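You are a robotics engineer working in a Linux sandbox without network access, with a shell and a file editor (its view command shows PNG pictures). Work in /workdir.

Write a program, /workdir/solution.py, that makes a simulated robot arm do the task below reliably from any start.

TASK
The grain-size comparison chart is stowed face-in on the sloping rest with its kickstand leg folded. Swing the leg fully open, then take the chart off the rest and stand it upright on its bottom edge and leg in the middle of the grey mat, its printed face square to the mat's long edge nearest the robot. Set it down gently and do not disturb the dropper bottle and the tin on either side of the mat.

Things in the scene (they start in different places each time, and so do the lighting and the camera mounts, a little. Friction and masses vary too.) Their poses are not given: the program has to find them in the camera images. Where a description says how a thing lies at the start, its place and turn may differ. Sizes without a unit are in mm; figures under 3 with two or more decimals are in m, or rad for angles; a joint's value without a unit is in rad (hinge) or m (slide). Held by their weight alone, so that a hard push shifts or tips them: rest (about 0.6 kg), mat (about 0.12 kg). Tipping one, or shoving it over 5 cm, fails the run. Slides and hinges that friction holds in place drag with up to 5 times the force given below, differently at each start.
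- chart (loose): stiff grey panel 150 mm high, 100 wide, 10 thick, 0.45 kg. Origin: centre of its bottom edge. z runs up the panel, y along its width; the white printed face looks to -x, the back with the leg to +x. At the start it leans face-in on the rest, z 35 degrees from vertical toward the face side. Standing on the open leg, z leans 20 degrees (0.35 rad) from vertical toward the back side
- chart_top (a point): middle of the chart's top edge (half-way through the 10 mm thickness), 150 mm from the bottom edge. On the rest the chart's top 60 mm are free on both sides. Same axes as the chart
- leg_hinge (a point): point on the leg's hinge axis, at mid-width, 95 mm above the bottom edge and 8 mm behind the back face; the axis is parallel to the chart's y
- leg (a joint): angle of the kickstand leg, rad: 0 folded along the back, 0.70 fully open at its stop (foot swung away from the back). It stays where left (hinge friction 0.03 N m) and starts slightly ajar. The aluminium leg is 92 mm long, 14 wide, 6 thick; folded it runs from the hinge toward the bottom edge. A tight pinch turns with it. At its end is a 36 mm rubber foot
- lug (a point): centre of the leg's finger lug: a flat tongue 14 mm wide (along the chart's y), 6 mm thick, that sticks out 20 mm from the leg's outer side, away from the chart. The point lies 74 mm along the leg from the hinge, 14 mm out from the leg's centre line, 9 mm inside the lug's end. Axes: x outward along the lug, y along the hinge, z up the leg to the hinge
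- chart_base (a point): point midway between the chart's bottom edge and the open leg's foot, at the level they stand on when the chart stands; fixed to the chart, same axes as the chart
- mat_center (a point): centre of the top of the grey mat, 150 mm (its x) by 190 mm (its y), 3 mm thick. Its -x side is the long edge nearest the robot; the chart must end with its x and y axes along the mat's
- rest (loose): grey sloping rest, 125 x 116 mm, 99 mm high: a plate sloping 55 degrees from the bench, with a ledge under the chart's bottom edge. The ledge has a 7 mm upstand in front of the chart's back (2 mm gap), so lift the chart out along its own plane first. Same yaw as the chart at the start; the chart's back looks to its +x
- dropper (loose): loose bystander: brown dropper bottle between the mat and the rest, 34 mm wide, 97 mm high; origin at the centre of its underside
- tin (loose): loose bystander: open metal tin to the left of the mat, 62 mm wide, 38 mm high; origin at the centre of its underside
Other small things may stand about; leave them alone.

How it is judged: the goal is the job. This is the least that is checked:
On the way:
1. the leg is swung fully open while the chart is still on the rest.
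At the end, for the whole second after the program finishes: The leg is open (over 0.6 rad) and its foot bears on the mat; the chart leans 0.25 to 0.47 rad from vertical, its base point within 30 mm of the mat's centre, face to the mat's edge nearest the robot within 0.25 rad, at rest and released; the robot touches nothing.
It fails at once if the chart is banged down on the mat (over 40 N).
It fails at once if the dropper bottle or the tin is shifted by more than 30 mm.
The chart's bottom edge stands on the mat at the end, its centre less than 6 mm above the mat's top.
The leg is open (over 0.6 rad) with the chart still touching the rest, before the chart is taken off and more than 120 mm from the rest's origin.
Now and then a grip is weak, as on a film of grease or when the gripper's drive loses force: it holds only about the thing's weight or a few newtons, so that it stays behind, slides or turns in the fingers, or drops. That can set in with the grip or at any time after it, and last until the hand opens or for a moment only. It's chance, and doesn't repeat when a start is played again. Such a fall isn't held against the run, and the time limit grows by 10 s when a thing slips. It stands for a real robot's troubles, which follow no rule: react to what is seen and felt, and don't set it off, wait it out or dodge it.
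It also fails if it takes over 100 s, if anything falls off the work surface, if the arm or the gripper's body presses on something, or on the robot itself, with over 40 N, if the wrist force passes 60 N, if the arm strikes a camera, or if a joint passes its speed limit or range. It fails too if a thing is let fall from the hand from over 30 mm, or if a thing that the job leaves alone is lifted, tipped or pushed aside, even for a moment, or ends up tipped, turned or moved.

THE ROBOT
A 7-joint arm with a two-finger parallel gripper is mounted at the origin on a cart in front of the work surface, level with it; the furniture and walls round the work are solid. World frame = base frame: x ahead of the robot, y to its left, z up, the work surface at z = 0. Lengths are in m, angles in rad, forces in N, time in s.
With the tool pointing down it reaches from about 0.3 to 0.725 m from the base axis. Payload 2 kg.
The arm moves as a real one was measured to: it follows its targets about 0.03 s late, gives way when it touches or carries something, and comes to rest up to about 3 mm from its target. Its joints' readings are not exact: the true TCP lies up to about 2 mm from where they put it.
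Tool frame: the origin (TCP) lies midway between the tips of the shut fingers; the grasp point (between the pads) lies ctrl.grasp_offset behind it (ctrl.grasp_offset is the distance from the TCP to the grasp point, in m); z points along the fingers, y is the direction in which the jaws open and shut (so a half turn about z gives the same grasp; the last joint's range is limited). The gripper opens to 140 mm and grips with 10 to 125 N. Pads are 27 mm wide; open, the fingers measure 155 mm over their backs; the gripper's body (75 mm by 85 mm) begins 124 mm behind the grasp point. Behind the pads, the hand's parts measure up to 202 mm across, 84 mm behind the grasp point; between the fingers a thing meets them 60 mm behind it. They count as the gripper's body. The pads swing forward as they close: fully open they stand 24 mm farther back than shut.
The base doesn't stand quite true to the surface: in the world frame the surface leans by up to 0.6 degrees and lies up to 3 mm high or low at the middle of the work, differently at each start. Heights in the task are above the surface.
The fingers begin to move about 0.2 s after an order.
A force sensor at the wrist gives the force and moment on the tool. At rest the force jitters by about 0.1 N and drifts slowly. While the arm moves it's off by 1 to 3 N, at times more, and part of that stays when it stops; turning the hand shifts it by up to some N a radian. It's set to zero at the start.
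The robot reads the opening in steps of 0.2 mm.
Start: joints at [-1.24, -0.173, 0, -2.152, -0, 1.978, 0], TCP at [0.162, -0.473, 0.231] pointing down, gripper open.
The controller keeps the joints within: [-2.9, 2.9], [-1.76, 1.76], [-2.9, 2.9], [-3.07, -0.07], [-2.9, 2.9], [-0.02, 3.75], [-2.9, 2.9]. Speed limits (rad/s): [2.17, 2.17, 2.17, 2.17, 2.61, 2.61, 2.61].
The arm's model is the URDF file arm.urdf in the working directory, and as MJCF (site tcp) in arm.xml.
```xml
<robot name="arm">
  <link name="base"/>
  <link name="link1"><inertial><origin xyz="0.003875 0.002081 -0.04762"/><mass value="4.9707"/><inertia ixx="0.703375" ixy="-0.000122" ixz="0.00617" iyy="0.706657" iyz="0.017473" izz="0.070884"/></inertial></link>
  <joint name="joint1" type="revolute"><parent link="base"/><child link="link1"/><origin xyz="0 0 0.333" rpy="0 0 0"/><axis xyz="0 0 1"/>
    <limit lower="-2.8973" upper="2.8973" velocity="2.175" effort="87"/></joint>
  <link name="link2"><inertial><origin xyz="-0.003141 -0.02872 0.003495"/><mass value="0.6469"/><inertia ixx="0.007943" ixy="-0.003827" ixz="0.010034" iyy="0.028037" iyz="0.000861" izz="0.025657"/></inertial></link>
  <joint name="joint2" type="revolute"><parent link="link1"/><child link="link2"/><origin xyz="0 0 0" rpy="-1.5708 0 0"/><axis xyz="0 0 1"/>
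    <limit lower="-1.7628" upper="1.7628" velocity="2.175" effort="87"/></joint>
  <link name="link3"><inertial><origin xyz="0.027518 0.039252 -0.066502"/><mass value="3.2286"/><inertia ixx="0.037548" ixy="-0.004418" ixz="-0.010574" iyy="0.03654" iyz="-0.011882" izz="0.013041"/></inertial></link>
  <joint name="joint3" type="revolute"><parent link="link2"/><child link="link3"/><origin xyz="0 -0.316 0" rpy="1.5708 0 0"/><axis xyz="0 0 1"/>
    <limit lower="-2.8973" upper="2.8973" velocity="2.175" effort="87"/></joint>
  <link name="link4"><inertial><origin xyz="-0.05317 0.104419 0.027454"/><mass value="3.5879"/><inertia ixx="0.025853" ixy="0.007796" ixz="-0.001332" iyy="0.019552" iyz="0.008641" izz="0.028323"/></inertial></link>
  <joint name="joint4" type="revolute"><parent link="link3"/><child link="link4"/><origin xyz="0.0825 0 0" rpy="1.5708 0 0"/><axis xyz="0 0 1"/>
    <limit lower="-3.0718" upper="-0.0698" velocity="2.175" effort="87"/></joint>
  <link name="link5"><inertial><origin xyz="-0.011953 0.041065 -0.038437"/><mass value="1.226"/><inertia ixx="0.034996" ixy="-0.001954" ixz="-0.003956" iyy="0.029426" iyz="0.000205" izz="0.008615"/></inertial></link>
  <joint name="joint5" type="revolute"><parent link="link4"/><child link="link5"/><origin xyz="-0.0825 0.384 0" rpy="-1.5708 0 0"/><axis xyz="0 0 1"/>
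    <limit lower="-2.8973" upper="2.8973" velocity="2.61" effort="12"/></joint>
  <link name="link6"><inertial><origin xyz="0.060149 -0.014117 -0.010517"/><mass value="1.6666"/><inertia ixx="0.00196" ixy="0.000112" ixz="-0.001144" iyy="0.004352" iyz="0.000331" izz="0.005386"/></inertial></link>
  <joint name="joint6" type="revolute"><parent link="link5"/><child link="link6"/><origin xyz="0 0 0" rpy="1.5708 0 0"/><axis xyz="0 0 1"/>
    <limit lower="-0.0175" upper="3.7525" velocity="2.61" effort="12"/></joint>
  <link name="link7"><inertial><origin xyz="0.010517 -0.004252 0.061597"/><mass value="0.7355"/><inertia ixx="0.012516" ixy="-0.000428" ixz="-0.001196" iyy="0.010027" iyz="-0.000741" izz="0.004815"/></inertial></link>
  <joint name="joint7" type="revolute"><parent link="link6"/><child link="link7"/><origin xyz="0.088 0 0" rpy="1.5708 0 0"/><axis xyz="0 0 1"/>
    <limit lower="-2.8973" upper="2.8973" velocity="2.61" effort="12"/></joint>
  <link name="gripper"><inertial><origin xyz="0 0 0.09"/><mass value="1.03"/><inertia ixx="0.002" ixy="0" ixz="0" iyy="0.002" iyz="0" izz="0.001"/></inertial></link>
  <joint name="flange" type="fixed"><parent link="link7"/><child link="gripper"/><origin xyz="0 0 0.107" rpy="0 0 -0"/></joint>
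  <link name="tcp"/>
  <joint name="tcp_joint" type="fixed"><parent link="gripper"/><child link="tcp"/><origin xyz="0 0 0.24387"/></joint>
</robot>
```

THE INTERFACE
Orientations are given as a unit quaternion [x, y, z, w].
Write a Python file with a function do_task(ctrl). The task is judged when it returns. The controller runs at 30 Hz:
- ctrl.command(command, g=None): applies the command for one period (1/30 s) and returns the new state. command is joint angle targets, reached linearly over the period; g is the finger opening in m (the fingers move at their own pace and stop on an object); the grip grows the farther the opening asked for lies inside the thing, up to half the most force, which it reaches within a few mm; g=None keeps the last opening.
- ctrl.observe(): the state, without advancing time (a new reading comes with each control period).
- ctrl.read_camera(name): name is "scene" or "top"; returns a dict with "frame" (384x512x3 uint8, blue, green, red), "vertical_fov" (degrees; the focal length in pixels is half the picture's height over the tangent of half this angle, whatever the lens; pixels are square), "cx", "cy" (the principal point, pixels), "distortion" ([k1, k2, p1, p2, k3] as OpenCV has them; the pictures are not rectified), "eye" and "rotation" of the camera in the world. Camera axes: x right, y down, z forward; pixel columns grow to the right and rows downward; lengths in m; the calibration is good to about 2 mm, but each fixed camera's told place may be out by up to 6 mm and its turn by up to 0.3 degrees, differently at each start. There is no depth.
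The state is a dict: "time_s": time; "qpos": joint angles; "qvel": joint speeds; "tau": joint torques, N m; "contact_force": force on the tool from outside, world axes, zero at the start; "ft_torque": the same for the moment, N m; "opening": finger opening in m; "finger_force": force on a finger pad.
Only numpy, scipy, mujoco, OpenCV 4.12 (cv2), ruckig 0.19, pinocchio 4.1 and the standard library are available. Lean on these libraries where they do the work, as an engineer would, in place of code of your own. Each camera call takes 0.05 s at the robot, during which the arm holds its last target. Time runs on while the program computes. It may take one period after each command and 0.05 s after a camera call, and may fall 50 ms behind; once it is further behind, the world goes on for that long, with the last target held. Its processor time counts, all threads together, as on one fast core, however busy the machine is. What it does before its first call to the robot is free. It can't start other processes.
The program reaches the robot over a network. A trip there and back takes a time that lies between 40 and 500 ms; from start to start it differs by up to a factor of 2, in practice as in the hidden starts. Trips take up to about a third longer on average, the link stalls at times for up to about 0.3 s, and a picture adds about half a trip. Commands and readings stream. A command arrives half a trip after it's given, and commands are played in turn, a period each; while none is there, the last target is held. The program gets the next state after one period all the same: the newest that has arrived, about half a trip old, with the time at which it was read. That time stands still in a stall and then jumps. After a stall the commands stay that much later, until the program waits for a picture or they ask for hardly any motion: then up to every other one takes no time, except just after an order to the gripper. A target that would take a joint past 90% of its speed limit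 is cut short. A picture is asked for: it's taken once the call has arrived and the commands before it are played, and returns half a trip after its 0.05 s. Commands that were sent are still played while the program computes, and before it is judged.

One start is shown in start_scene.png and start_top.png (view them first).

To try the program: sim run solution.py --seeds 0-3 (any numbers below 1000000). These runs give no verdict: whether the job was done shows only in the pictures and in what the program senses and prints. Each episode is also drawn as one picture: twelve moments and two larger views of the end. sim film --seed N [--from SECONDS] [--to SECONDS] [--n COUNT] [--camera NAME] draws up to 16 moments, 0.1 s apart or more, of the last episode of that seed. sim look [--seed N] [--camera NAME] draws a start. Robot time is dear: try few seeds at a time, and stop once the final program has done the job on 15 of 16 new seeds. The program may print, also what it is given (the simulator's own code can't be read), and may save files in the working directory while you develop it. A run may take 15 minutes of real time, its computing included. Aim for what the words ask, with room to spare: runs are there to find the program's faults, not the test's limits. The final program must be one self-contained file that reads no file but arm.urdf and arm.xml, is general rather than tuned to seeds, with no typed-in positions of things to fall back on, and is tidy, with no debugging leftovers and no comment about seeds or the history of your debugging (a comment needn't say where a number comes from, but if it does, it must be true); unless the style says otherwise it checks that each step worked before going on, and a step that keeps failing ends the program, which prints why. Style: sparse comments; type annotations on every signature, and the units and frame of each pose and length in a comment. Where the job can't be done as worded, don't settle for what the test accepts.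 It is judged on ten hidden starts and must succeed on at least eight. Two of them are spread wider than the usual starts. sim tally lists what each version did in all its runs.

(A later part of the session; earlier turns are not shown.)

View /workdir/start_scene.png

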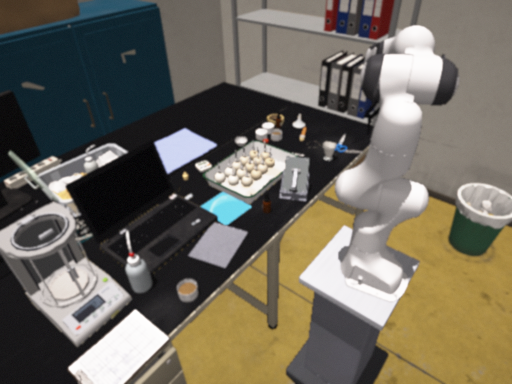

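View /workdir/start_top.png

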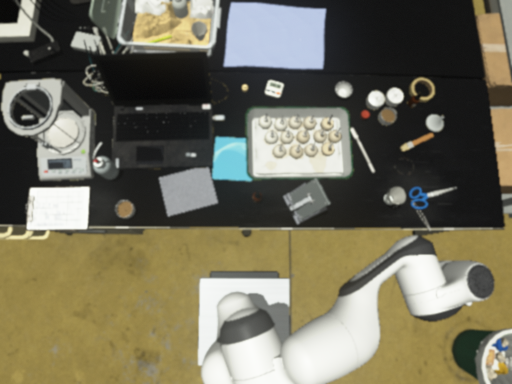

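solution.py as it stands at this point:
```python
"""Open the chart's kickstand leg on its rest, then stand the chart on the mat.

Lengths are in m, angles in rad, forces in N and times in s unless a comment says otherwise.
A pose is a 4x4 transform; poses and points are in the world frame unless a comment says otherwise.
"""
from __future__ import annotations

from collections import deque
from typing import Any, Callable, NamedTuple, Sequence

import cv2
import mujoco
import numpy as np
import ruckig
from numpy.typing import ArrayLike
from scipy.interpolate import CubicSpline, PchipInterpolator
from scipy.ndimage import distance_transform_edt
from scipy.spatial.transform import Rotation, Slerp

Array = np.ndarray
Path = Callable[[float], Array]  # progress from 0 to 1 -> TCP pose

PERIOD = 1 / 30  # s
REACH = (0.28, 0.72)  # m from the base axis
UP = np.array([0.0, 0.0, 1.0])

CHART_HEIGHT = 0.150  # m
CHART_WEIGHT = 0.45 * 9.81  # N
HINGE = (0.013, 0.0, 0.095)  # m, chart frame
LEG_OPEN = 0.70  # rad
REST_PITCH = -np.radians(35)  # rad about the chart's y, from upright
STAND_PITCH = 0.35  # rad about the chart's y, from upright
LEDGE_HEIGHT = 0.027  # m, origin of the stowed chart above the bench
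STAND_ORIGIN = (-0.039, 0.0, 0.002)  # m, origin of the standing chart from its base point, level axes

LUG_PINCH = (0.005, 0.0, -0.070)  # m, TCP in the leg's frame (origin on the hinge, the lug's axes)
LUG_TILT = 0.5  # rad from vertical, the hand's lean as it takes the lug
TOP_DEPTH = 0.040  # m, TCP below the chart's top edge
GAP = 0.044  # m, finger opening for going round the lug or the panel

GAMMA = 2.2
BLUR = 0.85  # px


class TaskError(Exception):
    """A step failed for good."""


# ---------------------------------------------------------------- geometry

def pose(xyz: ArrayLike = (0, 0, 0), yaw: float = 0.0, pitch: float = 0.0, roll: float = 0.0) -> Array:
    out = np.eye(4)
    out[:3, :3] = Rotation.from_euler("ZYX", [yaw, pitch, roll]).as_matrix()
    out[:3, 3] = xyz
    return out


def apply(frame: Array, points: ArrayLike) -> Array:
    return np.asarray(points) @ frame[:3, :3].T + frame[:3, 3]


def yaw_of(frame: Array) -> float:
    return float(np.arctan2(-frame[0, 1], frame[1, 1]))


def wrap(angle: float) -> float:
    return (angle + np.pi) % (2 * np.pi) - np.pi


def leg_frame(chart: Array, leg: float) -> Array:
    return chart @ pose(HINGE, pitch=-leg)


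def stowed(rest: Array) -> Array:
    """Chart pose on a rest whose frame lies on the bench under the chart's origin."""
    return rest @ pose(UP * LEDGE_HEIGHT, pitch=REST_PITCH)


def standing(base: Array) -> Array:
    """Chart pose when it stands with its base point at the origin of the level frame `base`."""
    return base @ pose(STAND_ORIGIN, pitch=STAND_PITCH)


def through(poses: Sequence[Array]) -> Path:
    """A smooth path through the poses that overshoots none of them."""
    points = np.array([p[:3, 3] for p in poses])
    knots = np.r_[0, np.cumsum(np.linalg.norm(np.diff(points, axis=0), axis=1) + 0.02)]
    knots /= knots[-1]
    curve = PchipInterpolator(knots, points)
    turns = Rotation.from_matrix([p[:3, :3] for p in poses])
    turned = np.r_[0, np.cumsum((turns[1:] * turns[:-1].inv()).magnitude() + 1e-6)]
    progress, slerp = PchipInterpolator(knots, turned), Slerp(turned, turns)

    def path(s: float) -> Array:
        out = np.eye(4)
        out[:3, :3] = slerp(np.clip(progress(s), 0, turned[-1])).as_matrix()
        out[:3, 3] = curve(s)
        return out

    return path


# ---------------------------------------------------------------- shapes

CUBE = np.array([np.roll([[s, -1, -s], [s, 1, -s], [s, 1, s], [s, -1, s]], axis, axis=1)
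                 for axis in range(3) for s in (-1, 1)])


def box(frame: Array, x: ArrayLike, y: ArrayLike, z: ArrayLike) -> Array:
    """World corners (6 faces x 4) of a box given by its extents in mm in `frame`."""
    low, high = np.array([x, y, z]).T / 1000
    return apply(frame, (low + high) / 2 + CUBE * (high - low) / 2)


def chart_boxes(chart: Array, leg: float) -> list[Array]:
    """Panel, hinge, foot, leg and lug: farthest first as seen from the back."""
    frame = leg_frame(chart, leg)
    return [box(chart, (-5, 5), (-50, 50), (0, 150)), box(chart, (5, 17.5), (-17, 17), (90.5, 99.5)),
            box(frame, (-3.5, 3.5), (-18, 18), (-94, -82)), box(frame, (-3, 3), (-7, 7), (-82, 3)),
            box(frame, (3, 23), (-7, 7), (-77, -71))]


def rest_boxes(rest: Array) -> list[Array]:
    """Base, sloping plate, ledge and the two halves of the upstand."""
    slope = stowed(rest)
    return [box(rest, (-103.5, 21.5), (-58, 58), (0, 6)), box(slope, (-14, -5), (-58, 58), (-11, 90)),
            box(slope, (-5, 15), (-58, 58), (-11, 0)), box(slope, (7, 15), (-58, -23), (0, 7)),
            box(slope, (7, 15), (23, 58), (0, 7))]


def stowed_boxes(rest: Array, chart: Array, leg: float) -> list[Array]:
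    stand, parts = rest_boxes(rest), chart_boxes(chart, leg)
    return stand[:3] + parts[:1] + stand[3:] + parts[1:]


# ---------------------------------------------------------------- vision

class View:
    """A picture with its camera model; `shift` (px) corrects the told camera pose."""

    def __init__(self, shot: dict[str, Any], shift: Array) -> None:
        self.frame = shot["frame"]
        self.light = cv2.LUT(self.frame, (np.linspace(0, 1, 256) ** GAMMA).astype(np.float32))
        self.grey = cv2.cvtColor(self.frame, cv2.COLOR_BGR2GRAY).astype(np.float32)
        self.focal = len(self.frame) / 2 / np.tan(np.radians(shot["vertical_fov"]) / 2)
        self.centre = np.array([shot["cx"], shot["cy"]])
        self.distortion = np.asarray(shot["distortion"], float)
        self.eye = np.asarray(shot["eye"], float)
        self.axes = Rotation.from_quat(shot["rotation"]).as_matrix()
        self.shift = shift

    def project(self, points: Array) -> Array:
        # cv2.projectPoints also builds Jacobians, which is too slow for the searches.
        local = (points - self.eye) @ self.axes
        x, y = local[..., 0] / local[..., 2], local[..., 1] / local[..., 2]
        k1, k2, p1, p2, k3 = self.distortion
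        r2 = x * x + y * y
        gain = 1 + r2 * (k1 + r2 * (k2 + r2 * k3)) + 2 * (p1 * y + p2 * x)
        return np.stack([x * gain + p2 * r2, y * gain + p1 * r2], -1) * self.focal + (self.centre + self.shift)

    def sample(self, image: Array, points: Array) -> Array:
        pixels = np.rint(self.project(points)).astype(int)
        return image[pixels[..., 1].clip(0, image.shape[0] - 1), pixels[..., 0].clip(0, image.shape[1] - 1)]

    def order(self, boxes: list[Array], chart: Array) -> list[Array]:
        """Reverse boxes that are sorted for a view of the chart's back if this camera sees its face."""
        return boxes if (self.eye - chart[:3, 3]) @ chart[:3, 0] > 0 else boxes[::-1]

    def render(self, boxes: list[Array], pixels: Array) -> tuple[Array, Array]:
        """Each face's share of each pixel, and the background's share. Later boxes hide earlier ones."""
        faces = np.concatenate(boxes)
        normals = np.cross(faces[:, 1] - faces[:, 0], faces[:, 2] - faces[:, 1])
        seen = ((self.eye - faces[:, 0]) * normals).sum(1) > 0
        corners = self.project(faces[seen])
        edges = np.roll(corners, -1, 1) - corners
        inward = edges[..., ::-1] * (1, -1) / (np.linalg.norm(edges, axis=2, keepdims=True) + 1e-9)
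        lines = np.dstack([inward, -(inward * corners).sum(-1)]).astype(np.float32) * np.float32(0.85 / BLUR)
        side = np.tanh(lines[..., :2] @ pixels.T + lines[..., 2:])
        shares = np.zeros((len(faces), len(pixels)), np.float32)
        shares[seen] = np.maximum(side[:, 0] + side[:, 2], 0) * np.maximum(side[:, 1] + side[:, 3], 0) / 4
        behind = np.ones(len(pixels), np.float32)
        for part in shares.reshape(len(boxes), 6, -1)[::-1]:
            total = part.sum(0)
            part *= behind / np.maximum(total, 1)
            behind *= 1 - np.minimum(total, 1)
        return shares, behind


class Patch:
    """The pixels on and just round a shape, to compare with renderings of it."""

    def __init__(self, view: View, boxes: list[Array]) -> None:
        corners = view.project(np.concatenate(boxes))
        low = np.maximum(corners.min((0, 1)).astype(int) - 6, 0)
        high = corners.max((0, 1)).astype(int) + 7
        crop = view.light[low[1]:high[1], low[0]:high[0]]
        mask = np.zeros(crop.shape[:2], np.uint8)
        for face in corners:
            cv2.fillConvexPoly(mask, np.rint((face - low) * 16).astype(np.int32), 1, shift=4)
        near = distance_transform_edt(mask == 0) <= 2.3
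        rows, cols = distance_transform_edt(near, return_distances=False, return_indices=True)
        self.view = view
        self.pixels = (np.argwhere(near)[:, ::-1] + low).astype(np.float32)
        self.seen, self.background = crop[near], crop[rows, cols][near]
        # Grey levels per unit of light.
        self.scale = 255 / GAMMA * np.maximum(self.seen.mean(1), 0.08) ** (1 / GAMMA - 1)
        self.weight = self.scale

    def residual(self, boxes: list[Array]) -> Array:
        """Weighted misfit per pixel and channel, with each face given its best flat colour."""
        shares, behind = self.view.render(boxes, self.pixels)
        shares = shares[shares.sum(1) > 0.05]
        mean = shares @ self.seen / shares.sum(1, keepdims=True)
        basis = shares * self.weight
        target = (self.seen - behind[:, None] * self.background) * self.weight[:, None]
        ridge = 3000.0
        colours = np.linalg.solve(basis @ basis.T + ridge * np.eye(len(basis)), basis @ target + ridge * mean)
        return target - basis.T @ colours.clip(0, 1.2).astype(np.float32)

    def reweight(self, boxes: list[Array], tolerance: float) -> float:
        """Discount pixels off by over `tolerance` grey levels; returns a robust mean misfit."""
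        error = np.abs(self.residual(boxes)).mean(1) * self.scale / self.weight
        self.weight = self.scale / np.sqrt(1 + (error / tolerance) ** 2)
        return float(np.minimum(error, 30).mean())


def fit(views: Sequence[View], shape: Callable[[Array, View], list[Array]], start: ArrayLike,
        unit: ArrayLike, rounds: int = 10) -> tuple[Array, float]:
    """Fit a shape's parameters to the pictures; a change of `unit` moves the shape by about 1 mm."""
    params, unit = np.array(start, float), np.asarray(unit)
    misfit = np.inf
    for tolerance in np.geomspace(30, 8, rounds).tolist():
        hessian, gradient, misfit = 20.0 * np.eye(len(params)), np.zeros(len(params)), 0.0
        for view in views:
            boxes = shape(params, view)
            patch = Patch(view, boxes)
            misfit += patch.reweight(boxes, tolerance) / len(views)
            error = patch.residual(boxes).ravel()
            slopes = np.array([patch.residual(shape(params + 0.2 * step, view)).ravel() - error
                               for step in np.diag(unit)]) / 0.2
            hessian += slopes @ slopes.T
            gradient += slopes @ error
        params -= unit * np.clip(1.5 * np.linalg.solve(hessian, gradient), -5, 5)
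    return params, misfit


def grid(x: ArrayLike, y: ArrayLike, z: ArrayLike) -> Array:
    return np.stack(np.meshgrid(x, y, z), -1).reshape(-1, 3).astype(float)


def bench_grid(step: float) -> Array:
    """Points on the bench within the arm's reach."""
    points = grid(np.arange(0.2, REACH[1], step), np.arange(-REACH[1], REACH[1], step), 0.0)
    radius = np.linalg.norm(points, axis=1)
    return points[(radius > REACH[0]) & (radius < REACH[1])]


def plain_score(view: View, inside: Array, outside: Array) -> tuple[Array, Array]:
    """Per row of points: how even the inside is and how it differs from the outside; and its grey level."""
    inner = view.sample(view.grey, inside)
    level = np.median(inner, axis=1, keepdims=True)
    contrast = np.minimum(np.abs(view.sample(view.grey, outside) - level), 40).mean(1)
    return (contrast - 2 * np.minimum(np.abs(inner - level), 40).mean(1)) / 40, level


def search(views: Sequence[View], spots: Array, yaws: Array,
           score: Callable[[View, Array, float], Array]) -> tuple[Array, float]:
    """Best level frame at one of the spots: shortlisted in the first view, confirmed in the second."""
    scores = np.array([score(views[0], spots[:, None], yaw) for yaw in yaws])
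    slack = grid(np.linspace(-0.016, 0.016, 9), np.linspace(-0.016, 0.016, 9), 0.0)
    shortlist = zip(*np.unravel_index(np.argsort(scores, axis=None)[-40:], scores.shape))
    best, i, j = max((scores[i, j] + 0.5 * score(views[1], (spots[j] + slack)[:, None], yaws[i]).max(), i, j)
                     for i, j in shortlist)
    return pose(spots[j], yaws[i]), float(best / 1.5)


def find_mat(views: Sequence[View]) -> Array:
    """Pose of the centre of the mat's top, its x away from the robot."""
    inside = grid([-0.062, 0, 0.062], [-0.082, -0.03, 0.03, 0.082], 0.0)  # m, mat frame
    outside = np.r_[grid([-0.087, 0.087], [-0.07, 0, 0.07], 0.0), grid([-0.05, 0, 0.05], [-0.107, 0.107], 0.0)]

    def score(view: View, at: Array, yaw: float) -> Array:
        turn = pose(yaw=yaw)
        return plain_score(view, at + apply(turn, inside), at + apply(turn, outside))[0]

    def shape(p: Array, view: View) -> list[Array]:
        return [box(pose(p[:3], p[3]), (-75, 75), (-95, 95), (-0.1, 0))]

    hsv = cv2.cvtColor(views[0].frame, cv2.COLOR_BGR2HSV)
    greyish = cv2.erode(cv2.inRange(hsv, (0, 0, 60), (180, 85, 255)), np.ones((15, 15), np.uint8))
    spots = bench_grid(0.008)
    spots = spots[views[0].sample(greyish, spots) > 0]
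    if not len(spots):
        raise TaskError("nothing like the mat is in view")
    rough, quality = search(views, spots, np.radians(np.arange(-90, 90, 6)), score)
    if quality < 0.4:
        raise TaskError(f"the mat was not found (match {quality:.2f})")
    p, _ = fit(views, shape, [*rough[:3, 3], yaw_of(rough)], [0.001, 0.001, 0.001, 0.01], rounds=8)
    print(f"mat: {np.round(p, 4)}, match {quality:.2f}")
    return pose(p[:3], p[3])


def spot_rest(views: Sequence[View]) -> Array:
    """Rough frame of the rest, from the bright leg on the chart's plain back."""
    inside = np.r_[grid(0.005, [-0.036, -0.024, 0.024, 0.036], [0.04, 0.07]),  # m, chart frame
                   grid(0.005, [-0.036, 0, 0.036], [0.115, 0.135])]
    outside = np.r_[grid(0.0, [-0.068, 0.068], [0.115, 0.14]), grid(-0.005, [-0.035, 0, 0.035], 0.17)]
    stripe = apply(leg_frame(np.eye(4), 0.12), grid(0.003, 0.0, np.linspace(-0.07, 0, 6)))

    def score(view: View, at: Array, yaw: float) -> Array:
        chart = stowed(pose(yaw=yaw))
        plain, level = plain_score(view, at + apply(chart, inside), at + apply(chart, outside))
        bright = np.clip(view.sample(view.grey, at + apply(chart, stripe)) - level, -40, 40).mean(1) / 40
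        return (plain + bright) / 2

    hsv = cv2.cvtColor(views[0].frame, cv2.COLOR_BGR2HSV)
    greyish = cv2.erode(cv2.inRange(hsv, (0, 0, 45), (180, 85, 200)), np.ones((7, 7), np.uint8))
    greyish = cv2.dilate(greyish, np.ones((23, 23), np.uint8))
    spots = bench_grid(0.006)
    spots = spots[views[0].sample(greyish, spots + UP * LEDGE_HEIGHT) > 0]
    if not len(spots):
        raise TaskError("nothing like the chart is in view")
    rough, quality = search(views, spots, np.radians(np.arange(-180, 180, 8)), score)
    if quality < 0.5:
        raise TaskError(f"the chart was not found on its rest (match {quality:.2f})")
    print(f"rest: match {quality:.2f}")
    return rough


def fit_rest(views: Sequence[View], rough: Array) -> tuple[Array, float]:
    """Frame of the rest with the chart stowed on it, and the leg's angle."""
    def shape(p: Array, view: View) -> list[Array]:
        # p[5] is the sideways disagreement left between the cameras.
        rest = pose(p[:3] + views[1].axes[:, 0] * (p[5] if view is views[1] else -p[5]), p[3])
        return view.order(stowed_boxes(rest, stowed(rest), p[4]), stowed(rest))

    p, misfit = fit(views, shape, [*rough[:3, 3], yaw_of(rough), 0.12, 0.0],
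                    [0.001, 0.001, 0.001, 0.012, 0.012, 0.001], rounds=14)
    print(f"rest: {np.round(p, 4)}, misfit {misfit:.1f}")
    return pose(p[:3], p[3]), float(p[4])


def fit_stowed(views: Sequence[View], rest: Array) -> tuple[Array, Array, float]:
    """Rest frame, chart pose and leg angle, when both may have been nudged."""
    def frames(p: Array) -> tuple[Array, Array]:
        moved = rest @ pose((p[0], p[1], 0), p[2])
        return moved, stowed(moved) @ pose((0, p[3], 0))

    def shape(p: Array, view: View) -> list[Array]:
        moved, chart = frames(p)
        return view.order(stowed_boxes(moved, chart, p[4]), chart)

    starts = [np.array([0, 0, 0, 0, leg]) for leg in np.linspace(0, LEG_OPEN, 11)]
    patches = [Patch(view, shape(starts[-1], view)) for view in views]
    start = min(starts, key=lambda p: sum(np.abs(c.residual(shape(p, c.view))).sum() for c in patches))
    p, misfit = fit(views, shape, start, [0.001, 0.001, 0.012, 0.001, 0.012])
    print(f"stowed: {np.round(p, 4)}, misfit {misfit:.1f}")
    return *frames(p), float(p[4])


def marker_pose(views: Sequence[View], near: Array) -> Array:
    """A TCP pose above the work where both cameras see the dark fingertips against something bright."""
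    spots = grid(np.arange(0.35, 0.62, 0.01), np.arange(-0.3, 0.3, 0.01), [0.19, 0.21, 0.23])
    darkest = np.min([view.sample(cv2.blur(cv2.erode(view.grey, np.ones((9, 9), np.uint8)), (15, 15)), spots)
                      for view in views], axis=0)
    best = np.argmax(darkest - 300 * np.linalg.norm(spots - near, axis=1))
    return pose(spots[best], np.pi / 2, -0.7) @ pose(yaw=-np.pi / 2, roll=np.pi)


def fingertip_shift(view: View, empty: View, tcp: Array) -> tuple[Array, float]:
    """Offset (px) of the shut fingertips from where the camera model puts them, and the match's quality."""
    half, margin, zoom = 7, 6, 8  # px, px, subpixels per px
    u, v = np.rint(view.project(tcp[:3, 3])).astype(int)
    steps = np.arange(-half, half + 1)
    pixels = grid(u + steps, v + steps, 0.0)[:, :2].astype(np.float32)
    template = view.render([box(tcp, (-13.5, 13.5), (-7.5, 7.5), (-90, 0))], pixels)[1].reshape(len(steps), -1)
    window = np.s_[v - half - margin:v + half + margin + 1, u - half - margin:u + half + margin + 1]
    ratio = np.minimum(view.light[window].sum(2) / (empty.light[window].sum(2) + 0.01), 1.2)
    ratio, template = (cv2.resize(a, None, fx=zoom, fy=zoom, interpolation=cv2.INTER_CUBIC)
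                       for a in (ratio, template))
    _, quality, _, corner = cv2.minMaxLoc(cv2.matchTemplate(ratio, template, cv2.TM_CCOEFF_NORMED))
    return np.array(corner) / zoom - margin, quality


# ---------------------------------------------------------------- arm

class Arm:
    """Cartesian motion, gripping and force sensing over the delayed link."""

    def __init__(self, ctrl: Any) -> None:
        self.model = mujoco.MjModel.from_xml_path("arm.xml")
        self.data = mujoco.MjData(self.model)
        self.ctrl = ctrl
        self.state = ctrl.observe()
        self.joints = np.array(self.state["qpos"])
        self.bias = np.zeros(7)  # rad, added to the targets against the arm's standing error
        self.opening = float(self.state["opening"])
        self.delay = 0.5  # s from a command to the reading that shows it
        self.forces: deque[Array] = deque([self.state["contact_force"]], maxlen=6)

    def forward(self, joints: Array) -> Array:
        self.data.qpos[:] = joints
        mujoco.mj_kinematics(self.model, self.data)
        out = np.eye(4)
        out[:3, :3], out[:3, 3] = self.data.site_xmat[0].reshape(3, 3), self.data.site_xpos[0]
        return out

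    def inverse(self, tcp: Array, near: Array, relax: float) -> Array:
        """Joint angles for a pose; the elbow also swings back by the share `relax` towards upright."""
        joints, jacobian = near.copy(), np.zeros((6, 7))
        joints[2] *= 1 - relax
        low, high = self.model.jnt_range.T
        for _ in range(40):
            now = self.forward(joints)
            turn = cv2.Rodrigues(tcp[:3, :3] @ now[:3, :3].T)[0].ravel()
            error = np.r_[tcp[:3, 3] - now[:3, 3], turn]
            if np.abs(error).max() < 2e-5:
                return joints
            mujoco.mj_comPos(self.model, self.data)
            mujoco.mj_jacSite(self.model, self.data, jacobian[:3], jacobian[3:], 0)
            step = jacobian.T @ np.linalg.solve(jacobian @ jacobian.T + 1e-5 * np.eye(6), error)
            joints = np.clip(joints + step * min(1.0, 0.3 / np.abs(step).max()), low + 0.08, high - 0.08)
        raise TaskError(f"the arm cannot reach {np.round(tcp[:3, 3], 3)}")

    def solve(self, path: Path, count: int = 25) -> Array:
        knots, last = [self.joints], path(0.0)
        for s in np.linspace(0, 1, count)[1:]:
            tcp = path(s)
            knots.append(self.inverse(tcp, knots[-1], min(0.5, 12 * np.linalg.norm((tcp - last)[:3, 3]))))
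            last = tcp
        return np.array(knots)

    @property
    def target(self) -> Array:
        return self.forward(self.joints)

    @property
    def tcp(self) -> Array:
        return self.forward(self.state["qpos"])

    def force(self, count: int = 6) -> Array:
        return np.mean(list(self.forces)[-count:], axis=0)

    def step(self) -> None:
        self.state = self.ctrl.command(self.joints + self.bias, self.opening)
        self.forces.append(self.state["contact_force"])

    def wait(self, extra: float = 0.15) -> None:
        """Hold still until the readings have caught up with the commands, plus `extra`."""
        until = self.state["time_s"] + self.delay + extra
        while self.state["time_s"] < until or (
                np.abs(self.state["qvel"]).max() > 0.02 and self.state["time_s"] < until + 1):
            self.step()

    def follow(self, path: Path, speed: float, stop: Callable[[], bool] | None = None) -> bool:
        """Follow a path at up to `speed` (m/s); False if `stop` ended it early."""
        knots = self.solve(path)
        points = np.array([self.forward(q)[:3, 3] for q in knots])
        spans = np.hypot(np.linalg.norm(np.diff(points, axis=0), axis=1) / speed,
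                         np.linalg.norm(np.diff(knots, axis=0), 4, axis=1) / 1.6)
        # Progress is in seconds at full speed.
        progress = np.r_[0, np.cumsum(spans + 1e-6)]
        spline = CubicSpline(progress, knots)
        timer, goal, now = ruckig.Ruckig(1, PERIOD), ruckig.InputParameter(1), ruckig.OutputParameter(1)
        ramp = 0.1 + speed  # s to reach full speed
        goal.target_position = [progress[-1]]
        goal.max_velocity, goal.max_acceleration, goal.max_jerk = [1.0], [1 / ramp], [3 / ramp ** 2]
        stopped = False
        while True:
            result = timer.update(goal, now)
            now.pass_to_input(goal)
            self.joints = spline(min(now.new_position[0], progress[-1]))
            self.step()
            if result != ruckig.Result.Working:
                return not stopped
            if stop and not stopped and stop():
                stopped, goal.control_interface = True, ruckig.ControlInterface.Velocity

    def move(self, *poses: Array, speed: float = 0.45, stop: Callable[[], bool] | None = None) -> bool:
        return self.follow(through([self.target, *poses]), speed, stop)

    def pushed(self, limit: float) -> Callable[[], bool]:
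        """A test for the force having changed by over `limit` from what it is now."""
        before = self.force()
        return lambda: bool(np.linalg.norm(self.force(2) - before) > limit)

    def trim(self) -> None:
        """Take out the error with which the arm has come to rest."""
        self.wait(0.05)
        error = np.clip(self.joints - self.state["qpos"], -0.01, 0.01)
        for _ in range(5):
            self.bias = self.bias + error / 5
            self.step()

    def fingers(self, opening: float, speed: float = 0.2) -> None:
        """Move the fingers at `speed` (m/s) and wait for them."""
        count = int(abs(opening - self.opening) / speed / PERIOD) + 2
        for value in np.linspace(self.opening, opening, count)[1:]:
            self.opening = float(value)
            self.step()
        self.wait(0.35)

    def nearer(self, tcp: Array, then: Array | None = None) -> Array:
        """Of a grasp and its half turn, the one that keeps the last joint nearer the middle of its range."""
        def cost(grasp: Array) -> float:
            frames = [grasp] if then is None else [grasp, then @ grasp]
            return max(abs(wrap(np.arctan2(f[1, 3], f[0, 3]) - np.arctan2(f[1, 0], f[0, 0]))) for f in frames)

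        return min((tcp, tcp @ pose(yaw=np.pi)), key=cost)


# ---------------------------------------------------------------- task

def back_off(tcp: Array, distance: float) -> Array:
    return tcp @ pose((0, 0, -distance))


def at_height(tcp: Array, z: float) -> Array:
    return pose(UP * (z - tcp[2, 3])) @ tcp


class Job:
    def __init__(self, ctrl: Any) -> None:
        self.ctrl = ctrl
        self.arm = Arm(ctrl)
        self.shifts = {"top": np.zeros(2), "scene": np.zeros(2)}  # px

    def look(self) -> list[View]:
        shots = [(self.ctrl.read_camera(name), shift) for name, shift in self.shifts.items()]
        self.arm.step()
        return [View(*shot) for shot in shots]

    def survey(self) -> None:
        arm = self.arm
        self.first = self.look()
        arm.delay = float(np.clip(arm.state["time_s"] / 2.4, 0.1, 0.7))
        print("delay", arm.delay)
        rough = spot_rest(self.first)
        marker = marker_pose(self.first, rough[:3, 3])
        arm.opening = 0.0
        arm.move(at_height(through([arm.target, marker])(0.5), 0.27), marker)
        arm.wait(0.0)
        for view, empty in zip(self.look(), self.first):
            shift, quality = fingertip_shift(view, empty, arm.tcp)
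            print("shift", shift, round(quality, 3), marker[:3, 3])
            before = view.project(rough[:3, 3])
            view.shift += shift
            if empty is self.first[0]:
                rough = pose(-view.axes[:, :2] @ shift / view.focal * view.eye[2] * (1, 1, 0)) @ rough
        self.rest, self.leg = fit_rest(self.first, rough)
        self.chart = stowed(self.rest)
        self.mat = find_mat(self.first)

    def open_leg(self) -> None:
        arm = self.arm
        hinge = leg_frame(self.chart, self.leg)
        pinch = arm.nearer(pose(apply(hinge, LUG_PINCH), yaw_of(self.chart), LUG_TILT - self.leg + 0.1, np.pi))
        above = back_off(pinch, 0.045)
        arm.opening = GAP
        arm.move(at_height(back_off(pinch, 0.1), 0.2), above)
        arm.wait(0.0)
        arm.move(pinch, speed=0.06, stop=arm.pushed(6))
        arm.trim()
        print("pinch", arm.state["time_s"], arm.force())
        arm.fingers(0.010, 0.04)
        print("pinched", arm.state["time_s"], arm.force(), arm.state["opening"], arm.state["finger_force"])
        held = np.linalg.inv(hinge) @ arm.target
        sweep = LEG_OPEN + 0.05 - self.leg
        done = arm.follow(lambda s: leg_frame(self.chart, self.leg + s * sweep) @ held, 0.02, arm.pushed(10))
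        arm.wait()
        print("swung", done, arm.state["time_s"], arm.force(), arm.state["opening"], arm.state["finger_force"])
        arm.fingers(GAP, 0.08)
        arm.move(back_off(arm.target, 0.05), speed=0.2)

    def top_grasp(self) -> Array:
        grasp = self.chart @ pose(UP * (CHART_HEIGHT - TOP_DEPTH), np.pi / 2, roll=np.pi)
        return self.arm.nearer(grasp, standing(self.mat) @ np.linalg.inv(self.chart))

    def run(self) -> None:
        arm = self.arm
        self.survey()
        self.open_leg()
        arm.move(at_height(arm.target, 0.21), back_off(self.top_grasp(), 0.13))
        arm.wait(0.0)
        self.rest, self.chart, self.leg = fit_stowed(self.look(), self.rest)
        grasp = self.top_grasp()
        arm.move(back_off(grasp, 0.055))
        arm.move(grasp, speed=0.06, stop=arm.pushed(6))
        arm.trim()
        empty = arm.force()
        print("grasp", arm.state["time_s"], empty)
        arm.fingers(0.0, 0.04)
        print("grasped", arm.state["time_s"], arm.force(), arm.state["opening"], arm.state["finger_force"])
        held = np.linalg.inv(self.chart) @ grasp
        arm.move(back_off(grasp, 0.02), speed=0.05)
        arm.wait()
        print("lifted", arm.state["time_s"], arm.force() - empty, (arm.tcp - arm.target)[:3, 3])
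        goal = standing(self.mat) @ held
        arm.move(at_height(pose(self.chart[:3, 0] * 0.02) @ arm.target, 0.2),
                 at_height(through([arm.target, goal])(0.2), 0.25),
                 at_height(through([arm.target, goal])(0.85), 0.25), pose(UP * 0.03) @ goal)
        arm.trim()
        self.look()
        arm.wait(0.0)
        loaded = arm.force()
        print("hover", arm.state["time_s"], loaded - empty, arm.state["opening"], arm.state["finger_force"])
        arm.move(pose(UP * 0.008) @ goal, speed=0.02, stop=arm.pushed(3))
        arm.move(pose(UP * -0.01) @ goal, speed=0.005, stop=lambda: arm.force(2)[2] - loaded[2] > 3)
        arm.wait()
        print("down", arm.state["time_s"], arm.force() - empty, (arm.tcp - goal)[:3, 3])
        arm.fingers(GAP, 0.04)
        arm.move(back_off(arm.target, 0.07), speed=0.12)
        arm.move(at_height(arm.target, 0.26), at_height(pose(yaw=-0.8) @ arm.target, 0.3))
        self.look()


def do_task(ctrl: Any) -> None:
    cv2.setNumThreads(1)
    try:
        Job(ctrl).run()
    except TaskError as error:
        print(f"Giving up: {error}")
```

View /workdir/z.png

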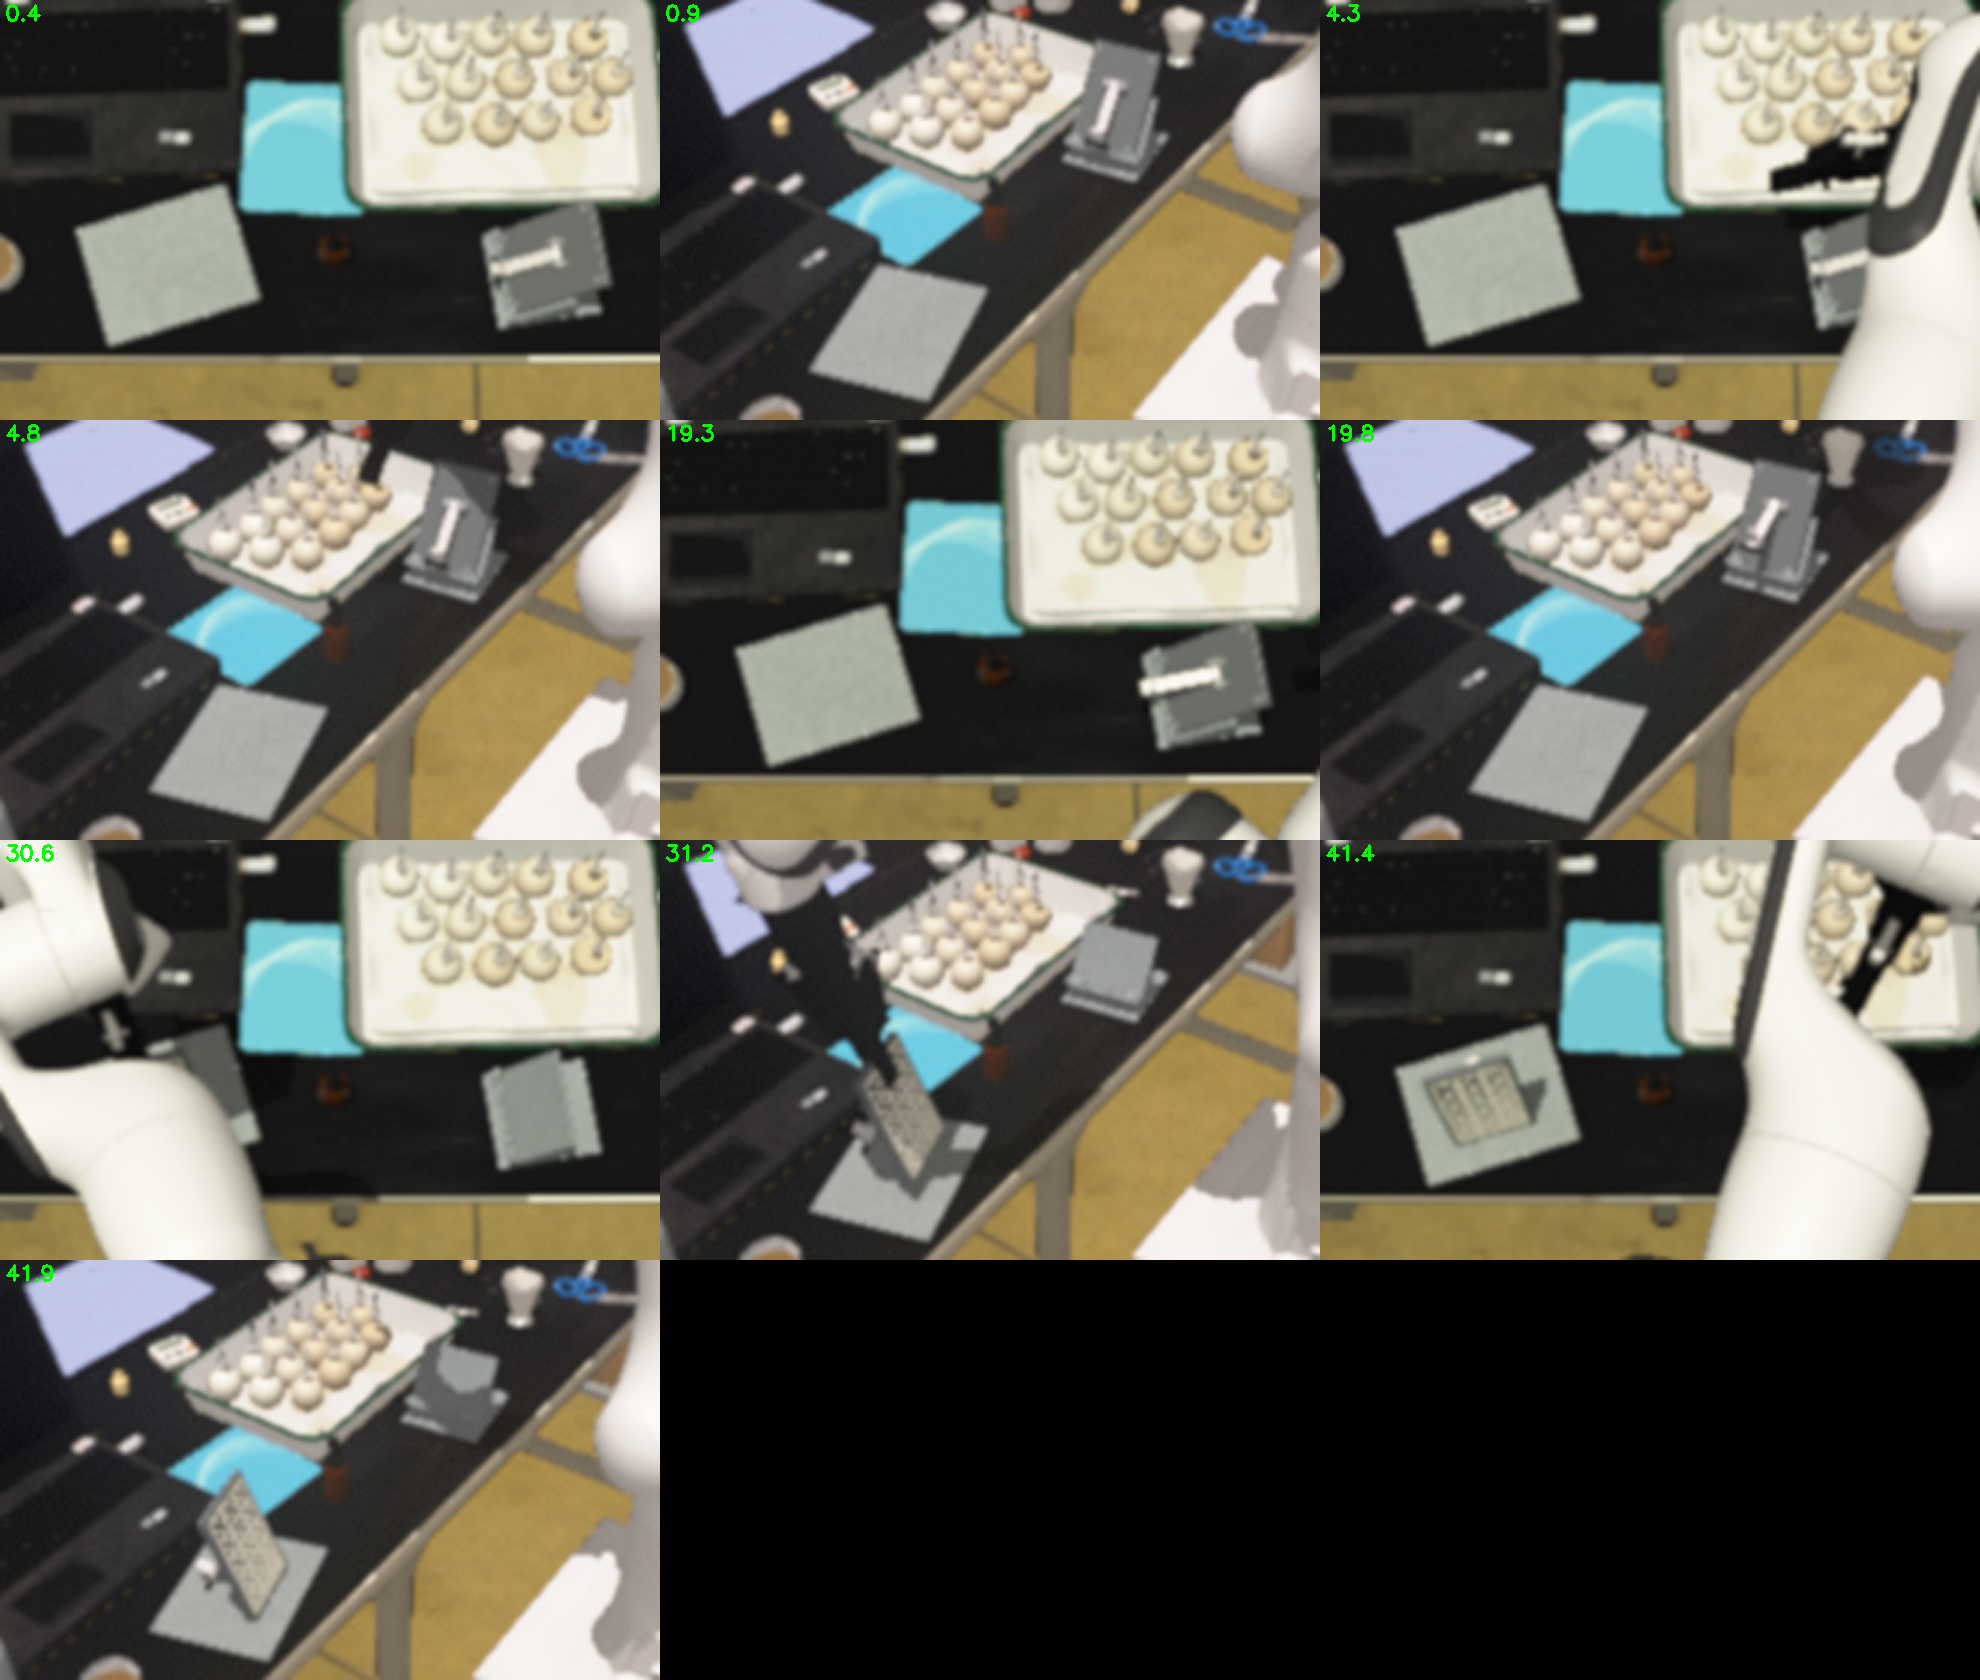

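```bash
cd /workdir; python3 - <<'E'
s=open('solution.py').read()
a=s.index('        knots = self.solve(path)\n');b=s.index('        spline = CubicSpline')
s=s[:a]+'''        padded = np.pad(self.solve(path), ((6, 6), (0, 0)), "reflect", reflect_type="odd")
        knots = gaussian_filter1d(padded, 1.5, axis=0)[6:-6]
        points = np.array([self.forward(q)[:3, 3] for q in knots])
        travel, bend = (np.linalg.norm(np.diff(points, n, axis=0), axis=1) for n in (1, 2))
        turn, swerve = (np.abs(np.diff(knots, n, axis=0)).max(1) for n in (1, 2))
        curving = np.sqrt(np.maximum(bend / ACCELERATION, swerve / JOINT_ACCELERATION))
        spans = np.max([travel / speed, turn / JOINT_SPEED, np.r_[0, curving], np.r_[curving, 0]], axis=0)
        # Progress is in seconds at full speed.
        progress = np.r_[0, np.cumsum(gaussian_filter1d(maximum_filter1d(spans, 3), 2.0) + 1e-6)]
'''+s[b:]
s=s.replace('count: int = 25','count: int = 41').replace('import distance_transform_edt','import distance_transform_edt, gaussian_filter1d, maximum_filter1d')
s=s.replace('UP = np','ACCELERATION = 1.2  # m/s^2 of the TCP in bends\nJOINT_SPEED = 1.6  # rad/s\nJOINT_ACCELERATION = 4.0  # rad/s^2\nUP = np',1)
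s=s.replace('''        return view.order(stowed_boxes(rest, stowed(rest), p[4]), stowed(rest))''','''        return view.order(stowed_boxes(rest, stowed(rest) @ pose((0, p[6], 0)), p[4]), stowed(rest))''')
s=s.replace('0.12, 0.0],','0.12, 0.0, 0.0],').replace('0.012, 0.012, 0.001], rounds=14','0.012, 0.012, 0.001, 0.001], rounds=14')
s=s.replace('return pose(p[:3], p[3]), float(p[4])','return pose(p[:3], p[3]), stowed(pose(p[:3], p[3])) @ pose((0, p[6], 0)), float(p[4])')
s=s.replace('''self.rest, self.leg = fit_rest(self.first, rough)
        self.chart = stowed(self.rest)''','self.rest, self.chart, self.leg = fit_rest(self.first, rough)')
a=s.index('        arm.move(at_height(pose(self.chart[:3, 0]');b=s.index('        arm.trim()\n        self.look')
s=s[:a]+'''        line = through([arm.target, goal])
        arm.move(at_height(line(0.2), 0.25), at_height(line(0.8), 0.25), pose(UP * 0.03) @ goal)
'''+s[b:]
open('solution.py','w').write(s)
E
cat solution.py wrap.py > dev.py; time sim run dev.py --seeds 1-8
```

```text
seed 1: ran (17.82 s, 0.64 s of it while the program computed)
  peaks (forces smoothed over 0.04 s; joint_speed as a share of its limit): {'wrist_N': 2.54, 'joint_speed': 0.63}
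  printed:
    delay 0.4479166666666667
    rest: match 0.98
    shift [-1.75  1.25] 0.988 [ 0.5  -0.1   0.19]
    shift [-0.875  0.875] 0.995 [ 0.5  -0.1   0.19]
    rest: [ 0.403  -0.2753  0.0012  2.0416  0.1912 -0.0005 -0.0004], misfit 5.6
    mat: [ 0.4408  0.2004  0.0027 -0.246 ], match 0.89
    pinch 9.7917 [-0.0774  0.1374  0.4517]
    pinched 11.4167 [-1.8174  0.4145  1.6626] 0.01125 33.74573972309008
    swung True 14.1917 [ 0.63   -0.3829 -1.3107] 0.01125 33.5532003454864
    Giving up: the arm cannot reach [ 0.453 -0.373  0.225]
    /workdir/data/r94746.pkl
seed 2: ran (43.62 s, 0.76 s of it while the program computed)
  peaks (forces smoothed over 0.04 s; joint_speed as a share of its limit): {'wrist_N': 7.45, 'joint_speed': 0.62}
  printed:
    delay 0.3541666666666667
    rest: match 0.96
    shift [ 0.375 -1.75 ] 0.993 [ 0.51 -0.1   0.19]
    shift [-0.5    2.125] 0.994 [ 0.51 -0.1   0.19]
    rest: [ 0.4118 -0.2406 -0.0012  1.6926  0.0403 -0.0005  0.0007], misfit 6.6
    mat: [0.434  0.2779 0.0041 0.0395], match 0.93
    pinch 9.575 [-0.0525  0.0376  0.2678]
    pinched 11.1583 [-1.4405  0.2111  0.6553] 0.011474999999999999 36.60836397204548
    swung True 14.3333 [ 0.3229 -0.739  -2.4253] 0.011474999999999999 36.429437259212136
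    stowed: [-0.0002  0.0002  0.0022  0.0005  0.7236], misfit 9.0
    grasp 23.0083 [-0.2834 -0.1022  0.1875]
    grasped 24.9 [-0.3345 -1.7182  0.4127] 0.008324999999999999 61.1244535446167
    lifted 26.0833 [ 0.3904  0.7512 -4.0728] [ 0.0008  0.0001 -0.002 ]
    hover 30.9917 [ 0.0227 -0.1198 -4.925 ] 0.008324999999999999 60.96938610076904
    down 35.775 [ 1.0474 -0.8235  1.9919] [ 0.0018 -0.0012 -0.0007]
    /workdir/data/r16775.pkl
seed 3: ran (15.88 s, 0.72 s of it while the program computed)
  peaks (forces smoothed over 0.04 s; joint_speed as a share of its limit): {'wrist_N': 3.04, 'joint_speed': 0.62}
  printed:
    delay 0.26737500000000003
    rest: match 0.99
    shift [ 2.25  -0.375] 0.995 [ 0.5  -0.12  0.19]
    shift [-1.   -0.75] 0.996 [ 0.5  -0.12  0.19]
    rest: [ 0.4168 -0.2984 -0.0025  1.6918  0.2435  0.0012  0.0008], misfit 6.9
    mat: [ 0.444   0.2861  0.0025 -0.075 ], match 0.87
    pinch 8.75 [-0.014   0.0911 -0.311 ]
    pinched 10.2083 [-0.2347  0.4829  0.1542] 0.011025 25.44514400884509
    swung True 12.6167 [ 0.7184  0.1765 -1.1404] 0.011025 25.3711081109941
    Giving up: the arm cannot reach [ 0.431 -0.426  0.221]
    /workdir/data/r53672.pkl
seed 4: ran (43.23 s, 0.62 s of it while the program computed)
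  peaks (forces smoothed over 0.04 s; joint_speed as a share of its limit): {'wrist_N': 8.13, 'joint_speed': 0.64}
  printed:
    delay 0.39237500000000003
    rest: match 0.98
    shift [0.625 2.375] 0.957 [ 0.49 -0.14  0.19]
    shift [-0.25  -0.125] 0.974 [ 0.49 -0.14  0.19]
    rest: [ 0.4367 -0.1896  0.0067  1.6251  0.1983  0.0022  0.0075], misfit 8.5
    mat: [0.4421 0.236  0.0036 0.2791], match 0.91
    pinch 9.8833 [0.2044 0.0153 0.3243]
    pinched 11.45 [-0.0328  0.3203  0.6238] 0.011025 30.20011349581182
    swung True 14.1083 [ 0.8069 -1.1058 -0.2076] 0.011025 30.25128580396995
    stowed: [-0.0001  0.002  -0.0107  0.0033  0.6571], misfit 9.5
    grasp 23.025 [ 0.5736 -0.1332 -0.1858]
    grasped 24.9417 [ 0.1994 -1.9684 -0.1671] 0.008324999999999999 61.00015640258789
    lifted 26.15 [-0.1596  0.8891 -4.5646] [ 0.0006 -0.0003 -0.0023]
    hover 31.0583 [-0.485   0.4883 -5.2182] 0.0081 60.973225235939026
    down 35.1833 [-0.7925  0.8164  2.8579] [ 0.0001 -0.0004  0.0028]
    /workdir/data/r82898.pkl
seed 5: ran (40.95 s, 0.64 s of it while the program computed)
  peaks (forces smoothed over 0.04 s; joint_speed as a share of its limit): {'wrist_N': 10.02, 'joint_speed': 0.66}
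  printed:
    delay 0.36804166666666666
    rest: match 0.98
    shift [0.875 0.375] 0.99 [ 0.51 -0.11  0.19]
    shift [-1.125 -1.   ] 0.961 [ 0.51 -0.11  0.19]
    rest: [ 0.4528 -0.178   0.0024  1.4028  0.0525  0.0008  0.0007], misfit 7.7
    mat: [ 0.4324  0.1403  0.0017 -0.2253], match 0.89
    pinch 9.7833 [0.3585 0.2026 0.0027]
    pinched 11.3583 [0.6168 0.591  0.2563] 0.01125 32.77541499584913
    swung True 14.4667 [ 0.4125 -2.3516 -0.7137] 0.01125 32.775019481778145
    stowed: [-0.0034 -0.0006 -0.0145  0.0004  0.663 ], misfit 10.8
    grasp 22.6583 [-0.1424 -0.6406  0.1504]
    grasped 24.525 [-1.3987 -1.5029  0.2577] 0.0081 60.94712018966675
    lifted 25.6917 [ 0.1401  0.982  -5.6622] [ 0.0008 -0.0007 -0.0027]
    hover 30.25 [ 0.2942  0.3943 -5.9917] 0.0081 60.91563284397125
    down 33.5167 [1.4836 1.0242 0.2866] [ 0.0005 -0.0001  0.0057]
    /workdir/data/r47856.pkl
seed 6: ran (40.54 s, 0.72 s of it while the program computed)
  peaks (forces smoothed over 0.04 s; joint_speed as a share of its limit): {'wrist_N': 7.87, 'joint_speed': 0.64}
  printed:
    delay 0.27429166666666666
    rest: match 0.95
    shift [ 1.375 -0.625] 0.994 [ 0.5  -0.13  0.19]
    shift [-1.5 -1. ] 0.995 [ 0.5  -0.13  0.19]
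    rest: [ 0.4263 -0.2666  0.0014  1.5246  0.1497  0.0003  0.0003], misfit 6.9
    mat: [ 0.4443  0.2142  0.0066 -0.3127], match 0.84
    pinch 8.7 [0.008  0.1356 0.3199]
    pinched 10.225 [-1.1946  0.1902  0.484 ] 0.01125 35.516704925385056
    swung True 12.95 [-0.0921  0.8636  0.2561] 0.01125 35.41031097872981
    stowed: [-0.0004 -0.0004  0.0046 -0.0001  0.7046], misfit 8.0
    grasp 21.15 [-0.5352 -0.2066  0.2321]
    grasped 22.9583 [-0.5166  0.02    1.1723] 0.008324999999999999 60.913238525390625
    lifted 24.0333 [ 0.1019  1.2322 -4.7738] [ 0.0007  0.0001 -0.0024]
    hover 28.575 [ 0.247   0.2237 -5.5337] 0.008324999999999999 60.91230511665344
    down 33.2417 [1.1508 0.0535 1.1028] [ 0.0018 -0.0007 -0.0009]
    /workdir/data/r24600.pkl
seed 7: ran (40.76 s, 0.7 s of it while the program computed)
  peaks (forces smoothed over 0.04 s; joint_speed as a share of its limit): {'wrist_N': 7.53, 'joint_speed': 0.64}
  printed:
    delay 0.326375
    rest: match 0.99
    shift [ 0.5  -0.75] 0.995 [ 0.5  -0.11  0.19]
    shift [0.875 1.5  ] 0.995 [ 0.5  -0.11  0.19]
    rest: [ 0.4337 -0.2134  0.0024  1.5949  0.1976  0.0008  0.0038], misfit 7.7
    mat: [ 0.4292  0.2505  0.0075 -0.1135], match 0.96
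    pinch 9.2083 [-0.0437  0.2478 -0.1896]
    pinched 10.7417 [-0.8387  0.6741  0.8195] 0.01125 31.084508072817698
    swung True 13.3417 [ 1.4777 -1.0561 -1.293 ] 0.01125 31.001799381310775
    stowed: [-0.0003 -0.0037  0.0001  0.0066  0.6603], misfit 9.2
    grasp 21.4917 [-0.2162 -0.1309  0.1726]
    grasped 23.3167 [-0.6152 -1.5571  0.4081] 0.0081 60.966771841049194
    lifted 24.4167 [ 0.1929  0.7704 -3.8776] [ 0.0006  0.0002 -0.002 ]
    hover 29.175 [ 0.2033  0.1901 -4.9677] 0.0081 60.97332715988159
    down 33.425 [-0.7291 -0.0164  1.7641] [-0.0005 -0.0001  0.0013]
    /workdir/data/r27058.pkl
seed 8: ran (42.05 s, 0.56 s of it while the program computed)
  peaks (forces smoothed over 0.04 s; joint_speed as a share of its limit): {'wrist_N': 10.36, 'joint_speed': 0.68}
  printed:
    delay 0.329875
    rest: match 0.98
    shift [ 1.625 -0.125] 0.996 [ 0.5  -0.11  0.19]
    shift [-0.875 -1.5  ] 0.996 [ 0.5  -0.11  0.19]
    rest: [ 0.408  -0.139   0.0024  1.8794  0.0598  0.0004 -0.0029], misfit 6.1
    mat: [ 0.4331  0.1537  0.0055 -0.1629], match 0.90
    pinch 9.3333 [0.0517 0.3714 0.139 ]
    pinched 10.8833 [-0.2923  0.9417  1.3207] 0.01125 35.18803898594342
    swung True 13.95 [ 1.641  -0.4713 -1.7455] 0.01125 35.06643577960567
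    stowed: [ 0.0004 -0.0009 -0.0017 -0.0019  0.7223], misfit 7.5
    grasp 22.225 [ 0.4922  0.0449 -0.0499]
    grasped 24.05 [ 0.805  -1.4823  0.0825] 0.008324999999999999 61.040486097335815
    lifted 25.15 [ 0.2989  0.8985 -4.2942] [ 0.0007  0.0003 -0.0024]
    hover 29.6833 [-0.6614  0.1595 -4.2019] 0.008324999999999999 60.9952712059021
    down 34.7417 [0.1018 0.7573 2.1804] [ 0.0004 -0.0002 -0.003 ]
    /workdir/data/r83143.pkl
seed 1 drawn, picture: /workdir/pics/film_18_1.png
seed 2 drawn, picture: /workdir/pics/film_18_2.png
seed 3 drawn, picture: /workdir/pics/film_18_3.png
seed 4 drawn, picture: /workdir/pics/film_18_4.png
seed 5 drawn, picture: /workdir/pics/film_18_5.png
seed 6 drawn, picture: /workdir/pics/film_18_6.png
seed 7 drawn, picture: /workdir/pics/film_18_7.png
seed 8 drawn, picture: /workdir/pics/film_18_8.png
8 run

real	2m10.240s
user	0m0.023s
sys	0m0.011s
```

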